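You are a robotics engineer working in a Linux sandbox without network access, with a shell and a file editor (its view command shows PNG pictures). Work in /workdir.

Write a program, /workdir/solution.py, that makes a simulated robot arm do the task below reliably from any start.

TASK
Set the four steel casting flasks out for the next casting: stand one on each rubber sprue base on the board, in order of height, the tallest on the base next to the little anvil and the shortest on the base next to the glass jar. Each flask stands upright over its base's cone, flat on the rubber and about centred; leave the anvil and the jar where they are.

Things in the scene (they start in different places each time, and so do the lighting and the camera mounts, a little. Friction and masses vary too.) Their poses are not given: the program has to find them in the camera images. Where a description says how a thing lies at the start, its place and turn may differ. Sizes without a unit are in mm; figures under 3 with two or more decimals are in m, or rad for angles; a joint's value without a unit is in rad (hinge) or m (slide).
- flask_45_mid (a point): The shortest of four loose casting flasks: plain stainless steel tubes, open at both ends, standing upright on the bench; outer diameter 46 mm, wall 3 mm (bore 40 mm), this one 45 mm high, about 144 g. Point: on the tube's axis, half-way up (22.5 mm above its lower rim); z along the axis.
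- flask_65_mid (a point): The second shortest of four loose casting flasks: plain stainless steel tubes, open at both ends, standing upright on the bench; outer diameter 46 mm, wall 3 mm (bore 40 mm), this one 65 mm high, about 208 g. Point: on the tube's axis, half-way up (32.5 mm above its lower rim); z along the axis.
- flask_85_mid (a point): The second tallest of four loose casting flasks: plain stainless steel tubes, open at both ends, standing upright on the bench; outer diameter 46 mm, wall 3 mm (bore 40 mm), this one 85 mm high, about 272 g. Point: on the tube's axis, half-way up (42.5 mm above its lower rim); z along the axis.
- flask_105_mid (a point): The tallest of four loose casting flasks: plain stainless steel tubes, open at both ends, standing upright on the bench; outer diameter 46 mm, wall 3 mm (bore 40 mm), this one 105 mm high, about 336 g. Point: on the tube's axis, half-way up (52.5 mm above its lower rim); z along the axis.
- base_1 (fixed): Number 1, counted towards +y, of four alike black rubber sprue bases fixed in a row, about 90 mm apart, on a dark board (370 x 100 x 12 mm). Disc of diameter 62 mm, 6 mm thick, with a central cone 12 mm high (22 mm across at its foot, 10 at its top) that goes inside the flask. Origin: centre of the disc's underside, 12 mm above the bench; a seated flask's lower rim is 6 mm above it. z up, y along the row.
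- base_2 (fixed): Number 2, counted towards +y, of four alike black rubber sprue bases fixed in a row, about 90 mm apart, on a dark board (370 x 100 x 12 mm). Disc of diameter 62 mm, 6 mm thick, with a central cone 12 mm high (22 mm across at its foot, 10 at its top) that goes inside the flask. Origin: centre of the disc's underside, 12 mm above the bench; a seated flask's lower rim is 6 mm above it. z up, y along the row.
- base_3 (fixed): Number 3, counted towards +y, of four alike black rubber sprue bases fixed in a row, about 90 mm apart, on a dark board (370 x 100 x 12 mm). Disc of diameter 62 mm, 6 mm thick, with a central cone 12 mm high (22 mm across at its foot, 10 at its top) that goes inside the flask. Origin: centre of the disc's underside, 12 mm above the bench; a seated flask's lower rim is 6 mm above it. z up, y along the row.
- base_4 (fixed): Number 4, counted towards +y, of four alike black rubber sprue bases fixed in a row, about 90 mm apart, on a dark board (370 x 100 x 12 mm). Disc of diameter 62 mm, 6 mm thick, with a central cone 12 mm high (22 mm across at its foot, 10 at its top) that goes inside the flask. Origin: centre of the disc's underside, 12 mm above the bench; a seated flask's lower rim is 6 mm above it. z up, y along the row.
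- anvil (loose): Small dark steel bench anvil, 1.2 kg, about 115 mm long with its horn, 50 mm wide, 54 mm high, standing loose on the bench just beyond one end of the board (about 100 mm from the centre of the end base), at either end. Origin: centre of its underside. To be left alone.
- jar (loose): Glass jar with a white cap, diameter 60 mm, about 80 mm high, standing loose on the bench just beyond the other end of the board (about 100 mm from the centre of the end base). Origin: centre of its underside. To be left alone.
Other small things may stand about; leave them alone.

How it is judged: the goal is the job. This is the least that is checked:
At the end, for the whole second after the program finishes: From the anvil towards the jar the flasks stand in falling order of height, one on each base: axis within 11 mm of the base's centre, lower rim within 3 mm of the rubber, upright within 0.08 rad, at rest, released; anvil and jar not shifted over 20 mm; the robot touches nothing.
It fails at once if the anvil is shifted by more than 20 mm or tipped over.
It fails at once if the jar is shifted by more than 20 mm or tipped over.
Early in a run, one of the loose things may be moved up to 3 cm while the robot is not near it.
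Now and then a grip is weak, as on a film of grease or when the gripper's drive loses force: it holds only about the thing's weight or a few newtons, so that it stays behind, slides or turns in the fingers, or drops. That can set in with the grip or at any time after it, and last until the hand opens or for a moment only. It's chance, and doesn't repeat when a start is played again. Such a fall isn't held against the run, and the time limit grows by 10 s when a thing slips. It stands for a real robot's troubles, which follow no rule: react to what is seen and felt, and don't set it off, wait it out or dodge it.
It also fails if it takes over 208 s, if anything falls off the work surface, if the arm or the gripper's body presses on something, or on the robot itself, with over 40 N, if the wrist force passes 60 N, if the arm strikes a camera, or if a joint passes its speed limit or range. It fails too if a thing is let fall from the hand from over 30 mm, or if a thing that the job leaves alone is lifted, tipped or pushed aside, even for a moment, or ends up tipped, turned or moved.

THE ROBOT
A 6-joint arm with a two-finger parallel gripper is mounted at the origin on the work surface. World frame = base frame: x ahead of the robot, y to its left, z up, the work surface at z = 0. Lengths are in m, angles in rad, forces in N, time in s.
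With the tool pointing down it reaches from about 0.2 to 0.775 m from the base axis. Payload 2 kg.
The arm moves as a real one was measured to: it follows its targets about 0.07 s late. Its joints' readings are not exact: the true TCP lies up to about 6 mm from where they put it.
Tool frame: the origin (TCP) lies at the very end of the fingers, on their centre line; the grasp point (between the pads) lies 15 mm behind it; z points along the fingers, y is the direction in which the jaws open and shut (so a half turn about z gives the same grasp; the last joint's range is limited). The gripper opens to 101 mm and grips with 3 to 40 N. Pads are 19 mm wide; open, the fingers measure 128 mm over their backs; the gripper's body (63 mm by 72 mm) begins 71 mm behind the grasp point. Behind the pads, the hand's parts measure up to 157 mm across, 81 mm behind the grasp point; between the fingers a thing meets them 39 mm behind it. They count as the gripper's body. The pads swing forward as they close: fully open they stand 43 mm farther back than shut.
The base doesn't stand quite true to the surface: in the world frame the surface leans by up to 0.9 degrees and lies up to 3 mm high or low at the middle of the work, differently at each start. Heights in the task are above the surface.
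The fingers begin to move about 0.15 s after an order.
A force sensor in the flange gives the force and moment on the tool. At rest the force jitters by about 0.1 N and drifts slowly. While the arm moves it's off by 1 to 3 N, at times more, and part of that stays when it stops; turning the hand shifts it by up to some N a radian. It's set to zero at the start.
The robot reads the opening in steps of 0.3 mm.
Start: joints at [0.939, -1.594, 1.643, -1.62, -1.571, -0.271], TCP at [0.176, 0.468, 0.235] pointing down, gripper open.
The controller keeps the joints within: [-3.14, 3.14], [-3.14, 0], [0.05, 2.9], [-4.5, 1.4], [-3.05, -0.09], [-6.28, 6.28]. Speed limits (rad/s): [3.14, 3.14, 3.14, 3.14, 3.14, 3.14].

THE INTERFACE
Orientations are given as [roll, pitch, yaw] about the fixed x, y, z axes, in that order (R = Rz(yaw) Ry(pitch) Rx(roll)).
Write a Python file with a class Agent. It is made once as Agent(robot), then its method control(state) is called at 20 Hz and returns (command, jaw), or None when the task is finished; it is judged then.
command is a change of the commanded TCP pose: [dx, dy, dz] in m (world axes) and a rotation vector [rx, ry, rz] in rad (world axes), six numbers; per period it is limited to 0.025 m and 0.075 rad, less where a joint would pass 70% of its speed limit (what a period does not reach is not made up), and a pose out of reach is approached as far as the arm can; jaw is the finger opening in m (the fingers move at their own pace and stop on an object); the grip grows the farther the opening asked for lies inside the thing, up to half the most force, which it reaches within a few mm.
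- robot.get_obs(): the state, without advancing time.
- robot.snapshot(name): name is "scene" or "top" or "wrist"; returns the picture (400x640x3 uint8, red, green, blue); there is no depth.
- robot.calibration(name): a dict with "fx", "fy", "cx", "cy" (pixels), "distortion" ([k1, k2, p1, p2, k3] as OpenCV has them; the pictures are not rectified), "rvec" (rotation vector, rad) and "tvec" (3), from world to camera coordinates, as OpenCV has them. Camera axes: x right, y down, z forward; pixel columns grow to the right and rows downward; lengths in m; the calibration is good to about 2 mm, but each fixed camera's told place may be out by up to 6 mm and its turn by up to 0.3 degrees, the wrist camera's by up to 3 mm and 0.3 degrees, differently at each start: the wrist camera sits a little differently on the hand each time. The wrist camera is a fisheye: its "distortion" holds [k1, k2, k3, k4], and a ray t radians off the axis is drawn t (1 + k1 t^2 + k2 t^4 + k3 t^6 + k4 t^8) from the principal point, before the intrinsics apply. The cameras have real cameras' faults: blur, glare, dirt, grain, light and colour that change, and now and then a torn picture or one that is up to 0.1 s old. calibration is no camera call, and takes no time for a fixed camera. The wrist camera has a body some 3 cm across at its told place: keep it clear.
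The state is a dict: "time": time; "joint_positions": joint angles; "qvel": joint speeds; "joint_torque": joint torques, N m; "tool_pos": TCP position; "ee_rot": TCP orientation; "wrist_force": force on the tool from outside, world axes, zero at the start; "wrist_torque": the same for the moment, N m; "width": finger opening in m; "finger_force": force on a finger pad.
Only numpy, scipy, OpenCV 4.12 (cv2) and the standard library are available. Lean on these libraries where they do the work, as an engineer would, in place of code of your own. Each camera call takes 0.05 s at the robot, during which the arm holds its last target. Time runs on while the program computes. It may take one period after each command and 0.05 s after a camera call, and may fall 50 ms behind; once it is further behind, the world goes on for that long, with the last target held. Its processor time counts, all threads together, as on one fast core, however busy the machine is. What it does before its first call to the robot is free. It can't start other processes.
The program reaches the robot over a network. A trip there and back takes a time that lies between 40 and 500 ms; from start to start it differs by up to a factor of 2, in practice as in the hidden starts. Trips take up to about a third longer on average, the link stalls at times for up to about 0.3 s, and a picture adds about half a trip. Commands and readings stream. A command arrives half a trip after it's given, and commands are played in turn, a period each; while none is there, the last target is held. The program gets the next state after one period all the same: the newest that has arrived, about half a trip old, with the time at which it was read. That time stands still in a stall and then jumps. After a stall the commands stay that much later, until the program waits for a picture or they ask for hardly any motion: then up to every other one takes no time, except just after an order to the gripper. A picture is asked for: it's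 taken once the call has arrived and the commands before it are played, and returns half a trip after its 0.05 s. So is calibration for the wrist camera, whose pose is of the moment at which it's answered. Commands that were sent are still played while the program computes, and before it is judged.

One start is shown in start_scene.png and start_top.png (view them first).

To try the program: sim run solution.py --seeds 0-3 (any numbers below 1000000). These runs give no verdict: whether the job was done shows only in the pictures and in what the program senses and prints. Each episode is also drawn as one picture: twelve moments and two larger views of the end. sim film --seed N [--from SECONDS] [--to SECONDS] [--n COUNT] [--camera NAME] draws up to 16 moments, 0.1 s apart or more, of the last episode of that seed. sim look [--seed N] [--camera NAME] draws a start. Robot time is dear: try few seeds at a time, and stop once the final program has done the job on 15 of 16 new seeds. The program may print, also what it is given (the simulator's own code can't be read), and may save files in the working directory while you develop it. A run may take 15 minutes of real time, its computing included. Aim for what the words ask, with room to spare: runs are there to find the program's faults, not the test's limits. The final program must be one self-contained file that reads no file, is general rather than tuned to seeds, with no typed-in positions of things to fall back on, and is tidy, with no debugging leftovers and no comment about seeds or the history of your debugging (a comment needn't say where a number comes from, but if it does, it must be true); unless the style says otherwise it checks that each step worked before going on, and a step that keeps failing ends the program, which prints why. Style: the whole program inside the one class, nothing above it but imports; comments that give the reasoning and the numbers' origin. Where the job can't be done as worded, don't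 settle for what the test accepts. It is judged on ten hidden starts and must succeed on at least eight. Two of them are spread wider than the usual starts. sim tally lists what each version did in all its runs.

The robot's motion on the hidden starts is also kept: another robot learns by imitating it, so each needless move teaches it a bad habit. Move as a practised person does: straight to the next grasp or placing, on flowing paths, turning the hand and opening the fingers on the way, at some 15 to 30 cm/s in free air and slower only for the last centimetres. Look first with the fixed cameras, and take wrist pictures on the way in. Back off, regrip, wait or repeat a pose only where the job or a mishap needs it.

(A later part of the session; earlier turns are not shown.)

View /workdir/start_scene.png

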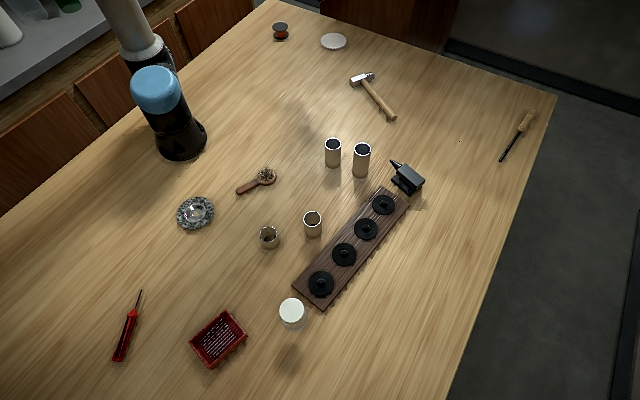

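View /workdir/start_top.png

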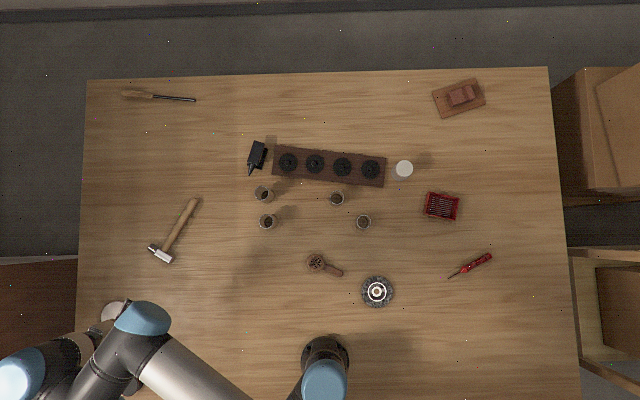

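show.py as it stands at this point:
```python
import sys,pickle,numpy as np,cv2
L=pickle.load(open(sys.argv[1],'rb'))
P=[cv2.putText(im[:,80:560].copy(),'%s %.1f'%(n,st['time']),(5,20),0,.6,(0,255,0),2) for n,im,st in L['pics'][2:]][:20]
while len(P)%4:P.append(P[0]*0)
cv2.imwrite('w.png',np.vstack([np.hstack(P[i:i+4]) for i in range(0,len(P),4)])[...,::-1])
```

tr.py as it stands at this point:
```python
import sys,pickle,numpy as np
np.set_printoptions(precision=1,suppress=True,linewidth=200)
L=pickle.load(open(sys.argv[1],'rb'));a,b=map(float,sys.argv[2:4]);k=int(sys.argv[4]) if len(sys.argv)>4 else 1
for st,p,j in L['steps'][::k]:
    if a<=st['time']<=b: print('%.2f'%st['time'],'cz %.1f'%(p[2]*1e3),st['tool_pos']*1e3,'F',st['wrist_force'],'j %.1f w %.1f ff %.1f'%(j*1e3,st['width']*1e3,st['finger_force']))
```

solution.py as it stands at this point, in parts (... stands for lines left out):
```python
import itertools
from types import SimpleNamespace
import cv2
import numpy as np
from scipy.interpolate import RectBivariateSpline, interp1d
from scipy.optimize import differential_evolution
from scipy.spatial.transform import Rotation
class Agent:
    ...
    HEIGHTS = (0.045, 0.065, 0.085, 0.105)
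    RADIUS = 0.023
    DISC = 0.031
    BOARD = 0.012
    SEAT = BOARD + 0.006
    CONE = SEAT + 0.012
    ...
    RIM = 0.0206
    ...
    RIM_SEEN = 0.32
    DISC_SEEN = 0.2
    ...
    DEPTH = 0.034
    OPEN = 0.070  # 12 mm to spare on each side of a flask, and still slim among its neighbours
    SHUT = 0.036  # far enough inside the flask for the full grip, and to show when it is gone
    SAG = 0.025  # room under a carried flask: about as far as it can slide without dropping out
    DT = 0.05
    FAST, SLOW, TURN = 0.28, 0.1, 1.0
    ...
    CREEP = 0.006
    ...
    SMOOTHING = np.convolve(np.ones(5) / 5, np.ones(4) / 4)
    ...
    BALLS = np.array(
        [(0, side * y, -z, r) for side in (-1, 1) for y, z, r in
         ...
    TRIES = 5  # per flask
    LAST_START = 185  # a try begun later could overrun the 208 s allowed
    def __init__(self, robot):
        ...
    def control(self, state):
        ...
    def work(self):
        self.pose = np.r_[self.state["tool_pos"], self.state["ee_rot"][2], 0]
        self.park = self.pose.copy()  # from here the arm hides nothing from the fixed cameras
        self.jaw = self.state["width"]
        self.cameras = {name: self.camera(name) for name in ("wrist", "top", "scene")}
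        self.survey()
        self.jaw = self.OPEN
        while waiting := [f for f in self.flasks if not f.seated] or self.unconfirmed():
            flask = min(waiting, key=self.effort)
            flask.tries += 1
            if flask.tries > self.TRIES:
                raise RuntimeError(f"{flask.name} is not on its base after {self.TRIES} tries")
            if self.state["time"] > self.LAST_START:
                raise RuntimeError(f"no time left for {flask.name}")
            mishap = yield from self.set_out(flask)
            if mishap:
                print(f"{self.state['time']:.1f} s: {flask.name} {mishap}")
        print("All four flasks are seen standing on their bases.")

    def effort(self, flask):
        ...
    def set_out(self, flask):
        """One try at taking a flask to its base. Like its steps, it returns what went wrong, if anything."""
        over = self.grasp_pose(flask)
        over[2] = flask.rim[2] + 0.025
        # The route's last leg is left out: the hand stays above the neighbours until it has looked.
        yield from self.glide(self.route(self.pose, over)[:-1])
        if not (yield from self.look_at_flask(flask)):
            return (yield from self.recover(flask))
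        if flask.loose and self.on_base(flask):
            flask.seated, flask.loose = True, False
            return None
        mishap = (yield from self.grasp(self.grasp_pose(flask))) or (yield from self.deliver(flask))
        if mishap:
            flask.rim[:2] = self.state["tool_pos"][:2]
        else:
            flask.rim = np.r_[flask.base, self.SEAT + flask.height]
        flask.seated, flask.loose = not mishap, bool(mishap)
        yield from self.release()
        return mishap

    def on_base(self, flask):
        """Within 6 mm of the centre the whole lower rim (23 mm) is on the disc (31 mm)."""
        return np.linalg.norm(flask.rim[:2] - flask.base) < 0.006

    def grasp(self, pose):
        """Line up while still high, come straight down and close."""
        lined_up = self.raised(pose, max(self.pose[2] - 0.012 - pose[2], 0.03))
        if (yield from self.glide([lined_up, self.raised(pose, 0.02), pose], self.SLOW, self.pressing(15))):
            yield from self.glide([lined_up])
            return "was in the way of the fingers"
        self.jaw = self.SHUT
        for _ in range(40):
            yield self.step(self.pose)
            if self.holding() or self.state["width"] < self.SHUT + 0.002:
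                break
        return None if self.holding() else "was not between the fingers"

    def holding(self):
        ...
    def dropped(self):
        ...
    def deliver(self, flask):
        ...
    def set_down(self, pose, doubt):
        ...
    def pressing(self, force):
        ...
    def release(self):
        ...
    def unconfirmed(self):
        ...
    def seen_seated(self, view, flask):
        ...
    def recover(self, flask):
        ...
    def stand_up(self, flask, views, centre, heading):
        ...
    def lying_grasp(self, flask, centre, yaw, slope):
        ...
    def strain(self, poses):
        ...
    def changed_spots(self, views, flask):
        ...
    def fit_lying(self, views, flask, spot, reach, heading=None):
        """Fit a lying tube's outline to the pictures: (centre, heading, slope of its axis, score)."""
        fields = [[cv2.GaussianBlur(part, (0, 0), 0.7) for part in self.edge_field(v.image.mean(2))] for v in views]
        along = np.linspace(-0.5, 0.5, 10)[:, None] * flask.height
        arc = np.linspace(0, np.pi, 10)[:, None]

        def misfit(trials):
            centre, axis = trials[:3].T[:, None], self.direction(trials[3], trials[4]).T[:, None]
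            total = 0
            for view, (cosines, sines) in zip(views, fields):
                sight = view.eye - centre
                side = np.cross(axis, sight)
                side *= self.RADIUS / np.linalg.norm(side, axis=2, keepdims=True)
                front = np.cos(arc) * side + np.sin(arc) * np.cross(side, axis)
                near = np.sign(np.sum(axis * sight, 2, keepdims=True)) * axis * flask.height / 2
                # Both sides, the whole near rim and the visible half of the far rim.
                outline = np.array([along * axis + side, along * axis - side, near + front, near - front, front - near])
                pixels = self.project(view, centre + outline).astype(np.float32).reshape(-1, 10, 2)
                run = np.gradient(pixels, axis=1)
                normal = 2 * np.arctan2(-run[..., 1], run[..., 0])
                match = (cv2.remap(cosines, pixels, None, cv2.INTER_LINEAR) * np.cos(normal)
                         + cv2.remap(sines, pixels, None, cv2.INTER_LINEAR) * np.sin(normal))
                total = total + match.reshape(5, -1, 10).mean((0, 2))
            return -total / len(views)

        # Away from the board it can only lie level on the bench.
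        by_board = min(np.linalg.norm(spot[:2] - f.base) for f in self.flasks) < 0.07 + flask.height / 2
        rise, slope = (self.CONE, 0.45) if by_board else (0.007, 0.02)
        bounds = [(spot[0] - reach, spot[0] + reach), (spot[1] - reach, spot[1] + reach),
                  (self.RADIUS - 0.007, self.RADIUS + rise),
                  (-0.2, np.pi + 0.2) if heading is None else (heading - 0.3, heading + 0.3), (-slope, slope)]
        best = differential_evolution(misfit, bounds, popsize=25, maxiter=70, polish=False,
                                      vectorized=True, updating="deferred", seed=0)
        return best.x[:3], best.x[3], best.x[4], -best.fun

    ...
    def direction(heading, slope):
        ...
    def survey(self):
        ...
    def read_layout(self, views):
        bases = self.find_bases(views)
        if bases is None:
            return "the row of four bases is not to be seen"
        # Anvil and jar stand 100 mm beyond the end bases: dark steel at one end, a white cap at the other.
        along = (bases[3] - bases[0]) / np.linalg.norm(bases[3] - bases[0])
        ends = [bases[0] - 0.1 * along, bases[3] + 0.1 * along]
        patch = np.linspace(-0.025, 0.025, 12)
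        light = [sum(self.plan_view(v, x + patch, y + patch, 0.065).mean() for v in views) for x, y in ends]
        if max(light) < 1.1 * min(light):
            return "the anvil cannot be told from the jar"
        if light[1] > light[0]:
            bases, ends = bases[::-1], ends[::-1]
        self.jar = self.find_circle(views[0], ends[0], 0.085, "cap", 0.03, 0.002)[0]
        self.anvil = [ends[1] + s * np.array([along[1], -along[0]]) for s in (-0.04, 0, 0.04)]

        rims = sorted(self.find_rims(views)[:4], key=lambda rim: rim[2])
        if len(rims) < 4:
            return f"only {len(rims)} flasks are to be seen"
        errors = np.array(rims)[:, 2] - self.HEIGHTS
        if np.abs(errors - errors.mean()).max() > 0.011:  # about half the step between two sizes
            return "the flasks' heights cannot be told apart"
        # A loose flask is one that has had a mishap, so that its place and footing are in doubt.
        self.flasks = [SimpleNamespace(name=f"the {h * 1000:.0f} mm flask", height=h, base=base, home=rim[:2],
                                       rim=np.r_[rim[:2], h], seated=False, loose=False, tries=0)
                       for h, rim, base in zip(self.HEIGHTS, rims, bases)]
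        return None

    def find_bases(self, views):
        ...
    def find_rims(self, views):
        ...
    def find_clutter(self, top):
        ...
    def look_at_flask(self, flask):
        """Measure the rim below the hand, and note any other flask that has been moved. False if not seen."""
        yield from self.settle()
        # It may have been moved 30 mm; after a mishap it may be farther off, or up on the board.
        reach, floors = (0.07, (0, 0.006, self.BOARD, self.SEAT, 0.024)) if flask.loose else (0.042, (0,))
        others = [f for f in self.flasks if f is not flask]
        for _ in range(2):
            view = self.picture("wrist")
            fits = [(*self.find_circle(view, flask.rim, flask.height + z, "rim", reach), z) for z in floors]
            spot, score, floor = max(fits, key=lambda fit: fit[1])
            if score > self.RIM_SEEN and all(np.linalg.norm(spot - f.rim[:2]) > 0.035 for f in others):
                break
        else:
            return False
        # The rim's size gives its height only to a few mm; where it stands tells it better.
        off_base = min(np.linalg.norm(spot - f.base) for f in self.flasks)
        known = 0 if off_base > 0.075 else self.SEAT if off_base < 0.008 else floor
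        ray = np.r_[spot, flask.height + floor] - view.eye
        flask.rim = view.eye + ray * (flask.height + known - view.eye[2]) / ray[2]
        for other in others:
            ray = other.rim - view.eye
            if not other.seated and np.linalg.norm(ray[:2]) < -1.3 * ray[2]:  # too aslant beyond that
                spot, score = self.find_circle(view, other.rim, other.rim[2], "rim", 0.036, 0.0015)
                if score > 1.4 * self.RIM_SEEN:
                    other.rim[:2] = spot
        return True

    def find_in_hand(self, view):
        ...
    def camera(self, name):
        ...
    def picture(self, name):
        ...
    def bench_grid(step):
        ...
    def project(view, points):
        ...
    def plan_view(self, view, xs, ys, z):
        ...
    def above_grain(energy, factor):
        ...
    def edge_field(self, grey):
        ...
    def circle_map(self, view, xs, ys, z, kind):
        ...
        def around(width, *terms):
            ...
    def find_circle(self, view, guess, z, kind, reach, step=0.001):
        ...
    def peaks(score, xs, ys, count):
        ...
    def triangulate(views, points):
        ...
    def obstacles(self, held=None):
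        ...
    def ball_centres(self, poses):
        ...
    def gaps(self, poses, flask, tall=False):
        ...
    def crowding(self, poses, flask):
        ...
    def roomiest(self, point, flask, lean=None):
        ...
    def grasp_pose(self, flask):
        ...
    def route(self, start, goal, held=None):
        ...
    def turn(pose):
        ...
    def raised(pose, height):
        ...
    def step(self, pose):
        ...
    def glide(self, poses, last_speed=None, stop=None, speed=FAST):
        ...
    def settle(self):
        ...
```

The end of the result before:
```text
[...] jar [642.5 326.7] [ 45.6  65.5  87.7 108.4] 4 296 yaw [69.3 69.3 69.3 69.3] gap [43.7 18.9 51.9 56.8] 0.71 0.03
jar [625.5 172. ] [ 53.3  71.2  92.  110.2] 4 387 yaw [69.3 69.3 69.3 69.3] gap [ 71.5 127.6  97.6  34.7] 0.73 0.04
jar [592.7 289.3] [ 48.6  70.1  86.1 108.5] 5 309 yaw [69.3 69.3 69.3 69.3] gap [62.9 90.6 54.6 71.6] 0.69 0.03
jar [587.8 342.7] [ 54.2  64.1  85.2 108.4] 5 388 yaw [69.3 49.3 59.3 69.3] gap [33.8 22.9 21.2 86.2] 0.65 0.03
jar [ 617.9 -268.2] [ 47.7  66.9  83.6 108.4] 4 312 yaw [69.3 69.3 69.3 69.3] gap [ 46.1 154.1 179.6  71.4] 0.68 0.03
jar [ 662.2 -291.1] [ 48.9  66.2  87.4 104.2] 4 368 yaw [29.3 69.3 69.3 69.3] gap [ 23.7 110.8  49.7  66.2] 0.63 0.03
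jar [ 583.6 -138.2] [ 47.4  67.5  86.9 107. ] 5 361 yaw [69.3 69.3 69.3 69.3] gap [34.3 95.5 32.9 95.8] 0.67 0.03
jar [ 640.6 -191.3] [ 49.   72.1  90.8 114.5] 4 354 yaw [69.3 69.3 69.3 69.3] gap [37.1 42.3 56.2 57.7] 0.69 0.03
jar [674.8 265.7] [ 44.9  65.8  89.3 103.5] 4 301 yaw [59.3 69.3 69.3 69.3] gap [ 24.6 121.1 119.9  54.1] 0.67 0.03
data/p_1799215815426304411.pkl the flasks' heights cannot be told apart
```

```bash
cd /workdir; python3 - <<'E'
s=open('solution.py').read()
s=s.replace("""        if np.abs(errors - errors.mean()).max() > 0.011:  # about half the step between two sizes
""","""        if np.abs([errors.mean(), *(errors - errors.mean())]).max() > 0.011:  # about half a step in size
""")
s=s.replace("""        if mishap:
            flask.rim[:2] = self.state["tool_pos"][:2]
        else:
            flask.rim = np.r_[flask.base, self.SEAT + flask.height]
""","""        spot = self.state["tool_pos"][:2] if mishap else flask.base
        flask.rim = np.r_[spot, flask.height + (self.SEAT if self.off_bases(spot) < 0.07 else 0)]
""")
s=s.replace("""    def grasp(self, pose):""","""    def off_bases(self, spot):
        \"\"\"Distance to the nearest base. Beyond 70 mm a standing flask is clear of the 100 mm wide board.\"\"\"
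        return min(np.linalg.norm(spot[:2] - f.base) for f in self.flasks)

    def grasp(self, pose):""")
s=s.replace("min(np.linalg.norm(spot[:2] - f.base) for f in self.flasks) < 0.07 +","self.off_bases(spot) < 0.07 +")
s=s.replace("off_base = min(np.linalg.norm(spot - f.base) for f in self.flasks)","off_base = self.off_bases(spot)").replace("off_base > 0.075","off_base > 0.07")
open('solution.py','w').write(s)
E
cat solution.py harness.txt > dev.py; sim run dev.py --seeds 0-5
```

```text
seed 0: ran (38.63 s, 0.8 s of it while the program computed)
  peaks (forces smoothed over 0.04 s; joint_speed as a share of its limit): {'wrist_N': 20.86, 'joint_speed': 0.26}
  printed:
       4.6 rim z65 [-2.  -4.3] 0.70
       7.8 disc z18 [-2.6  0.4] 0.48  hand [ 1.1 -0.4  0. ]  touch -1.5 doubt 3.9 yaw 1.21
       12.3 rim z105 [-1.7 -2.6] 0.73
       15.6 disc z18 [-1.7  0.4] 0.42  hand [ 0.9 -0.3  0. ]  touch -1.2 doubt 3.9 yaw 1.21
       19.9 rim z85 [ 7.8 11.1] 0.80
       23.2 disc z18 [-0.5  4. ] 0.35  hand [ 0.8 -0.3  0. ]  touch 0.1 doubt 3.9 yaw 1.21
       28.8 rim z45 [-0.1  0.9] 0.83
       33.7 disc z18 [-2.9 -2.1] 0.32  hand [ 0.9 -0.2  0. ]  touch 3.8 doubt 7.8 yaw 1.38
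       36.6 rim z63 [ 0.  -1.7] 0.80
       36.6 rim z83 [ 7.2 -3.2] 0.10
       36.6 rim z103 [-3.1 12.3] 0.17
       36.6 rim z123 [13.  1.] 0.08
       37.1 rim z83 [1.4 8.4] 0.33
       37.1 rim z103 [1.2 4.4] 0.56
       37.1 rim z123 [1.1 3.3] 0.58
    All four flasks are seen standing on their bases.
    LOG data/r_216827470.pkl
seed 1: ran (42.27 s, 0.8 s of it while the program computed)
  peaks (forces smoothed over 0.04 s; joint_speed as a share of its limit): {'wrist_N': 22.74, 'joint_speed': 0.28}
  printed:
       4.4 rim z105 [-1.5 -0.4] 0.68
       8.2 disc z18 [-2.3 -1.5] 0.47  hand [-1.9  0.7  3.3]  touch -5.0 doubt 6.3 yaw 1.21
       13.6 rim z85 [-3.  -1.7] 0.77
       17.0 disc z18 [-1.8 -1. ] 0.50  hand [-1.8  0.7  3.1]  touch -5.6 doubt 4.4 yaw 1.21
       22.1 rim z45 [ 1.6 -1.7] 0.75
       25.9 disc z18 [-1.5  0.5] 0.45  hand [-0.6  0.4  8.2]  touch -3.8 doubt 6.3 yaw 1.04
       32.1 rim z65 [-4.1 -2.9] 0.77
       36.4 disc z18 [-0.8  0.2] 0.52  hand [-0.6  0.3  0. ]  touch -3.8 doubt 6.4 yaw 1.04
       40.3 rim z63 [-0.5 -2.7] 0.81
       40.3 rim z83 [1.9 3.2] 0.72
       40.3 rim z103 [3.9 8.3] 0.22
       40.3 rim z123 [ 6.9 13. ] 0.37
       40.8 rim z103 [1.8 2.9] 0.74
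       40.8 rim z123 [1.9 2.6] 0.79
    All four flasks are seen standing on their bases.
    LOG data/r_216838866.pkl
seed 2: ran (59.97 s, 1.86 s of it while the program computed)
  peaks (forces smoothed over 0.04 s; joint_speed as a share of its limit): {'wrist_N': 31.35, 'joint_speed': 0.33}
  printed:
       5.5 rim z65 [ 4.7 22.2] 0.77
    8.7 s: the 65 mm flask slipped out of the fingers
    15.2 s: the 65 mm flask stands elsewhere
       23.1 disc z18 [-3.5  2.3] 0.53  hand [ 0.6 -0.2  0. ]  touch -2.6 doubt 9.1 yaw 1.21
       29.3 rim z45 [-4.  -1.4] 0.80
       33.0 disc z18 [-4.1  0.6] 0.47  hand [ 1.  -0.4  0. ]  touch -0.3 doubt 4.0 yaw 1.21
       38.4 rim z105 [-2.9  0. ] 0.74
       43.3 disc z18 [-2.8 -4.5] 0.55  hand [ 0.8 -0.3  3.3]  touch 1.6 doubt 7.5 yaw 1.21
       49.0 rim z85 [-1.4  1.6] 0.72
       53.4 disc z18 [-3.3 -1.6] 0.47  hand [ 0.6 -0.2  0. ]  touch -2.1 doubt 5.5 yaw 1.21
       57.6 rim z63 [  0.9 -11.8] 0.08
       57.6 rim z83 [4.5 3.3] 0.14
       57.6 rim z103 [0.4 1.5] 0.73
       57.6 rim z123 [-2.8 -2.6] 0.80
       58.4 rim z63 [3.8 2. ] 0.79
       58.4 rim z83 [4.1 3.4] 0.72
    All four flasks are seen standing on their bases.
    LOG data/r_216861880.pkl
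seed 3: ran (37.43 s, 0.79 s of it while the program computed)
  peaks (forces smoothed over 0.04 s; joint_speed as a share of its limit): {'wrist_N': 20.34, 'joint_speed': 0.33}
  printed:
       4.0 rim z65 [-1.9  3.7] 0.73
       8.6 disc z18 [-2.9  4.6] 0.56  hand [0.7 0.1 0. ]  touch 2.0 doubt 7.4 yaw 1.73
       12.9 rim z45 [-3.4  5.2] 0.75
       16.3 disc z18 [-3.4 10.3] 0.50  hand [0.7 0.1 3.2]  touch -2.3 doubt 4.8 yaw 1.73
       20.8 rim z85 [-3.1  5.5] 0.70
       24.5 disc z18 [-2.9  3.5] 0.63  hand [0.9 0.1 3.1]  touch -0.5 doubt 5.2 yaw 1.73
       29.0 rim z105 [-22.2   4.4] 0.73
       32.3 disc z18 [-2.2  3.4] 0.59  hand [0.9 0.1 3.5]  touch -1.6 doubt 4.5 yaw 1.73
       35.5 rim z63 [-6.  11.7] 0.11
       35.5 rim z83 [-7.2  9.9] 0.08
       35.5 rim z103 [ 3.  -6.6] 0.14
       35.5 rim z123 [-1.3  0.4] 0.74
       36.0 rim z63 [ 2.  -3.6] 0.83
       36.0 rim z83 [ 1.7 -3.9] 0.72
       36.0 rim z103 [ 0.9 -4. ] 0.77
    All four flasks are seen standing on their bases.
    LOG data/r_216825567.pkl
seed 4: ran (39.59 s, 0.81 s of it while the program computed)
  peaks (forces smoothed over 0.04 s; joint_speed as a share of its limit): {'wrist_N': 24.55, 'joint_speed': 0.28}
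  printed:
       4.8 rim z105 [3.8 3.2] 0.77
       8.9 disc z18 [4.3 0. ] 0.57  hand [-0.6  0.2  0. ]  touch 0.3 doubt 6.4 yaw 1.21
       13.7 rim z45 [3.3 1.5] 0.80
       16.9 disc z18 [5.9 0.9] 0.45  hand [ 0.4 -0.2  0. ]  touch -1.9 doubt 3.6 yaw 1.21
       21.7 rim z65 [-0.4  3.1] 0.80
       25.2 disc z18 [6.3 2.7] 0.48  hand [ 0.2 -0.1  0. ]  touch -2.5 doubt 4.7 yaw 1.21
       30.4 rim z85 [3.4 0.9] 0.76
       34.0 disc z18 [4.9 1.9] 0.48  hand [ 0.4 -0.2  0. ]  touch -3.1 doubt 4.6 yaw 1.21
       37.6 rim z63 [-4.4 -4.1] 0.86
       37.6 rim z83 [-2.1 -2.9] 0.88
       37.6 rim z103 [1.  2.7] 0.67
       37.6 rim z123 [-12.1  -3.3] 0.08
       38.1 rim z123 [-4.1 -2.5] 0.67
    All four flasks are seen standing on their bases.
    LOG data/r_216881311.pkl
seed 5: ran (39.28 s, 0.66 s of it while the program computed)
  peaks (forces smoothed over 0.04 s; joint_speed as a share of its limit): {'wrist_N': 27.19, 'joint_speed': 0.29}
  printed:
       4.8 rim z85 [20.  -7.8] 0.77
       8.2 disc z18 [2.4 5.1] 0.50  hand [ 1.4 -0.5  0. ]  touch -2.4 doubt 4.0 yaw 1.21
       13.2 rim z45 [0.1 5.3] 0.76
       16.8 disc z18 [ 3.5 10.1] 0.34  hand [ 1.4 -0.5  0. ]  touch 0.1 doubt 4.4 yaw 1.21
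       22.1 rim z105 [2.5 6.3] 0.56
       25.5 disc z18 [2.3 5.3] 0.41  hand [ 1.9 -0.7  3.9]  touch -3.1 doubt 4.2 yaw 1.21
       30.2 rim z65 [2.3 3.5] 0.63
       33.9 disc z18 [1.4 5.4] 0.47  hand [ 1.3 -0.5  3.4]  touch -1.8 doubt 4.7 yaw 1.21
       37.2 rim z63 [-1.8 -2.2] 0.88
       37.2 rim z83 [0.4 0.7] 0.66
       37.2 rim z103 [ 0.2 -8.1] 0.10
       37.2 rim z123 [ 9.9 -7.6] 0.08
       37.8 rim z103 [-1.8 -4.4] 0.41
       37.8 rim z123 [-3.1 -4.8] 0.66
    All four flasks are seen standing on their bases.
    LOG data/r_216879746.pkl
seed 0 drawn, picture: /workdir/pics/film_41_0.png
seed 1 drawn, picture: /workdir/pics/film_41_1.png
seed 2 drawn, picture: /workdir/pics/film_41_2.png
seed 3 drawn, picture: /workdir/pics/film_41_3.png
seed 4 drawn, picture: /workdir/pics/film_41_4.png
seed 5 drawn, picture: /workdir/pics/film_41_5.png
6 run
```

```bash
cd /workdir; python3 show.py data/r_216838866.pkl; cp w.png w1.png; python3 show.py data/r_216861880.pkl; python3 tr.py data/r_216861880.pkl 6.8 10.5 2; echo; python3 tr.py data/r_216838866.pkl 23 30.5 3
```

View /workdir/w.png

```text
6.82 cz 31.0 [467.7 230.1  44.6] F [ 0.8 -0.3  0.7] j 36.0 w 69.9 ff 0.0
6.92 cz 31.0 [467.5 230.1  35.1] F [-0.2 -0.9  0. ] j 36.0 w 69.9 ff 0.0
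7.05 cz 31.0 [467.7 230.1  31.7] F [-0.7 -1.1  0.5] j 36.0 w 69.9 ff 0.0
7.15 cz 31.0 [467.7 230.1  31. ] F [-0.8 -0.9  0.7] j 36.0 w 69.9 ff 0.0
7.25 cz 31.0 [467.8 230.1  31. ] F [-1.1 -1.   0.2] j 36.0 w 67.9 ff 0.0
7.31 cz 31.0 [467.8 230.1  31. ] F [-0.9 -0.9  0.5] j 36.0 w 60.6 ff 0.0
7.43 cz 31.7 [467.9 230.1  31.1] F [-3.6 -2.5 14.3] j 36.0 w 45.9 ff 17.2
7.53 cz 38.0 [468.  230.2  31.3] F [-1.4 -1.5  4.8] j 36.0 w 45.9 ff 18.4
7.65 cz 54.2 [467.9 230.1  31.1] F [-1.3 -1.6  0.3] j 36.0 w 44.3 ff 16.2
7.75 cz 73.5 [467.8 230.1  31.1] F [-1.  -1.2  0.5] j 36.0 w 44.7 ff 10.7
7.83 cz 85.4 [467.8 230.1  31.1] F [-1.  -1.2  0.6] j 36.0 w 44.7 ff 10.6
7.95 cz 88.5 [467.8 230.1  31.1] F [-0.9 -1.2  0.7] j 36.0 w 44.7 ff 10.6
8.05 cz 88.3 [467.7 230.1  31.2] F [-0.7 -0.9 -1.1] j 36.0 w 44.7 ff 10.4
8.15 cz 88.0 [467.5 230.   34.5] F [-0.3 -1.8 -1.7] j 36.0 w 44.7 ff 9.2
8.25 cz 87.7 [467.5 229.8  46.1] F [-0.5 -0.3 -2.2] j 36.0 w 44.3 ff 10.5
8.30 cz 87.5 [468.  229.1  55.1] F [-1.2  0.8 -2.1] j 36.0 w 44.0 ff 10.2
8.44 cz 87.2 [474.9 218.9  80.1] F [ 0.3 -0.4  0.4] j 36.0 w 36.0 ff 0.0
8.55 cz 87.1 [486.4 199.6  87.9] F [-0.4  0.1 -0.3] j 36.0 w 36.0 ff 0.0
8.63 cz 87.0 [497.7 180.5  88.6] F [ 0.1 -1.4 -0.4] j 36.0 w 36.0 ff 0.0
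8.72 cz 87.0 [510.7 158.4  88.3] F [ 1.2 -0.8 -1.7] j 70.0 w 36.0 ff 0.0
8.85 cz 87.2 [528.6 128.3  87.9] F [-1.3 -0.5  0.7] j 70.0 w 36.0 ff 0.0
8.93 cz 87.6 [540.5 108.2  87.7] F [-0.9  0.2 -0.8] j 70.0 w 36.0 ff 0.0
9.05 cz 88.2 [556.6  81.2  87.4] F [-0.2 -1.4  0.6] j 70.0 w 36.0 ff 0.0
9.12 cz 88.9 [564.2  68.3  87.2] F [ 0.3 -2.1  0.5] j 70.0 w 36.0 ff 0.0
9.24 cz 89.5 [572.5  54.2  87. ] F [ 0.3 -1.1 -0.9] j 70.0 w 36.0 ff 0.0
9.33 cz 89.8 [574.1  51.5  86.9] F [-0.3 -1.3 -0.2] j 70.0 w 36.0 ff 0.0
9.43 cz 90.0 [573.1  53.2  87. ] F [ 0.  -1.9  0.3] j 70.0 w 36.0 ff 0.0
9.55 cz 90.0 [566.3  64.7  87.3] F [ 0.7 -2.1 -0.2] j 70.0 w 49.4 ff 0.0
9.63 cz 90.0 [557.3  79.9  87.7] F [ 0.5 -3.   0.1] j 70.0 w 60.0 ff 0.0

23.09 cz 11.0 [564.8  14.5  14. ] F [-0.8  1.1 -0.2] j 36.0 w 69.9 ff 0.0
23.24 cz 11.0 [565.   14.5  11. ] F [-0.2 -0.1  0.4] j 36.0 w 69.9 ff 0.0
23.39 cz 11.0 [565.   14.5  11. ] F [-0.1 -0.2  0.2] j 36.0 w 67.9 ff 0.0
23.52 cz 11.0 [565.1  14.5  11. ] F [ 0.  -0.2  0.2] j 36.0 w 52.3 ff 0.0
23.69 cz 17.7 [565.3  14.4  11.4] F [-1.1  0.2  5.8] j 36.0 w 45.6 ff 18.2
23.85 cz 41.9 [565.3  14.4  11.4] F [-1.1 -0.   5.9] j 36.0 w 45.6 ff 18.2
23.99 cz 72.4 [565.2  14.5  11.5] F [0.1 0.3 0.9] j 36.0 w 45.6 ff 19.1
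24.15 cz 99.0 [564.9  16.   19.3] F [-1.5 -0.3 -2. ] j 36.0 w 45.6 ff 19.8
24.30 cz 112.5 [568.1  27.8  44.4] F [-0.5 -2.  -2.2] j 36.0 w 44.0 ff 25.6
24.44 cz 111.4 [574.3  51.6  73.3] F [-0.5 -0.8 -1.3] j 36.0 w 44.0 ff 25.6
24.60 cz 105.4 [582.6  84.3 100.7] F [-1.5 -1.1 -1.4] j 36.0 w 44.0 ff 25.6
24.75 cz 98.1 [591.7 120.9 112.7] F [ 0.6  0.4 -2.8] j 36.0 w 44.0 ff 25.6
24.88 cz 82.8 [599.8 154.2 111.7] F [-0.7 -0.7 -0.8] j 36.0 w 44.0 ff 25.6
25.03 cz 68.4 [610.2 196.7 105.4] F [-0.1 -1.  -2.1] j 36.0 w 44.0 ff 25.7
25.20 cz 66.0 [621.  239.7  96.8] F [-0.2  0.4 -0.5] j 36.0 w 44.0 ff 25.6
25.32 cz 65.8 [626.  260.5  85. ] F [-0.3  1.1 -0.7] j 44.0 w 44.0 ff 25.7
26.02 cz 61.0 [628.  269.   65.8] F [-0.3  0.2 -1.6] j 44.0 w 44.0 ff 25.7
26.16 cz 50.3 [628.  269.   65.8] F [-0.1 -0.1 -1.5] j 44.0 w 44.0 ff 25.7
26.32 cz 44.1 [628.  269.   64.9] F [ 0.5  0.  -1. ] j 44.0 w 44.0 ff 25.6
26.46 cz 43.1 [627.7 269.1  58.8] F [-0.7 -0.  -0.8] j 44.0 w 44.3 ff 13.6
26.59 cz 42.2 [627.2 269.1  49.6] F [-1.1  0.5 -1.8] j 44.0 w 44.3 ff 13.6
26.76 cz 41.3 [627.1 269.1  43.6] F [-0.7 -0.6 -1.1] j 44.0 w 44.3 ff 13.6
26.91 cz 40.4 [627.2 269.1  42.8] F [-0.6 -0.6 -0.8] j 44.0 w 44.3 ff 13.6
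27.06 cz 39.5 [627.2 269.1  41.9] F [-0.6 -0.1 -1.1] j 44.0 w 44.3 ff 13.6
27.21 cz 38.6 [627.2 269.1  41. ] F [-0.5 -0.8 -1.5] j 44.0 w 44.3 ff 13.6
27.34 cz 37.7 [627.2 269.1  40.2] F [-0.4 -0.4 -1.4] j 44.0 w 44.3 ff 13.6
27.50 cz 36.8 [627.2 269.1  39.3] F [-1.  -0.5 -1.6] j 44.0 w 44.3 ff 13.6
27.67 cz 35.9 [627.2 269.1  38.3] F [-0.7 -0.5 -1.1] j 44.0 w 44.3 ff 13.6
27.82 cz 35.0 [627.2 269.1  37.4] F [-0.8 -0.1 -0.8] j 44.0 w 44.3 ff 13.6
27.97 cz 34.1 [627.2 269.1  36.5] F [-0.6  0.3 -1.2] j 44.0 w 44.3 ff 13.6
28.12 cz 33.2 [627.2 269.1  35.6] F [-0.2  0.  -1. ] j 44.0 w 44.3 ff 13.6
28.26 cz 32.3 [627.2 269.1  34.7] F [-0.3 -0.2 -1.3] j 44.0 w 44.3 ff 13.6
28.42 cz 31.4 [627.2 269.1  33.8] F [-0.1 -0.7 -1.3] j 44.0 w 44.3 ff 13.6
28.56 cz 33.4 [627.3 269.1  33.3] F [-3.1 -1.8  6.4] j 70.0 w 44.3 ff 13.1
28.70 cz 33.4 [627.4 269.2  33.1] F [-6.6 -3.  13.9] j 70.0 w 44.3 ff 12.5
28.83 cz 33.4 [627.6 269.1  32.7] F [-7.2 -3.7 17.5] j 70.0 w 44.7 ff 12.4
29.01 cz 33.4 [627.3 269.1  33.4] F [ 0.   0.1 -1.7] j 70.0 w 44.7 ff 10.4
29.15 cz 40.4 [627.3 269.1  33.4] F [ 0.2  0.3 -0.2] j 70.0 w 58.1 ff 0.0
29.32 cz 67.0 [627.3 269.2  33.4] F [ 0.1  0.2 -0.3] j 70.0 w 69.9 ff 0.0
29.46 cz 89.7 [627.2 269.1  33.6] F [ 0.2  0.2 -0.3] j 70.0 w 69.9 ff 0.0
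29.61 cz 93.5 [627.  269.   42.3] F [ 0.1 -0.2 -1.6] j 70.0 w 69.9 ff 0.0
29.77 cz 93.2 [625.6 265.6  71.1] F [-1.1  1.1 -0.1] j 70.0 w 69.9 ff 0.0
29.92 cz 92.9 [616.5 246.   91. ] F [-0.6 -0.1  1.4] j 70.0 w 69.9 ff 0.0
30.06 cz 92.5 [600.4 213.   93.6] F [-0.   0.4  0.9] j 70.0 w 69.9 ff 0.0
30.21 cz 92.2 [582.1 175.1  93.2] F [-0.3  1.1 -1. ] j 70.0 w 69.9 ff 0.0
30.35 cz 91.9 [564.8 139.3  92.9] F [1.1 0.  0.2] j 70.0 w 69.9 ff 0.0
```

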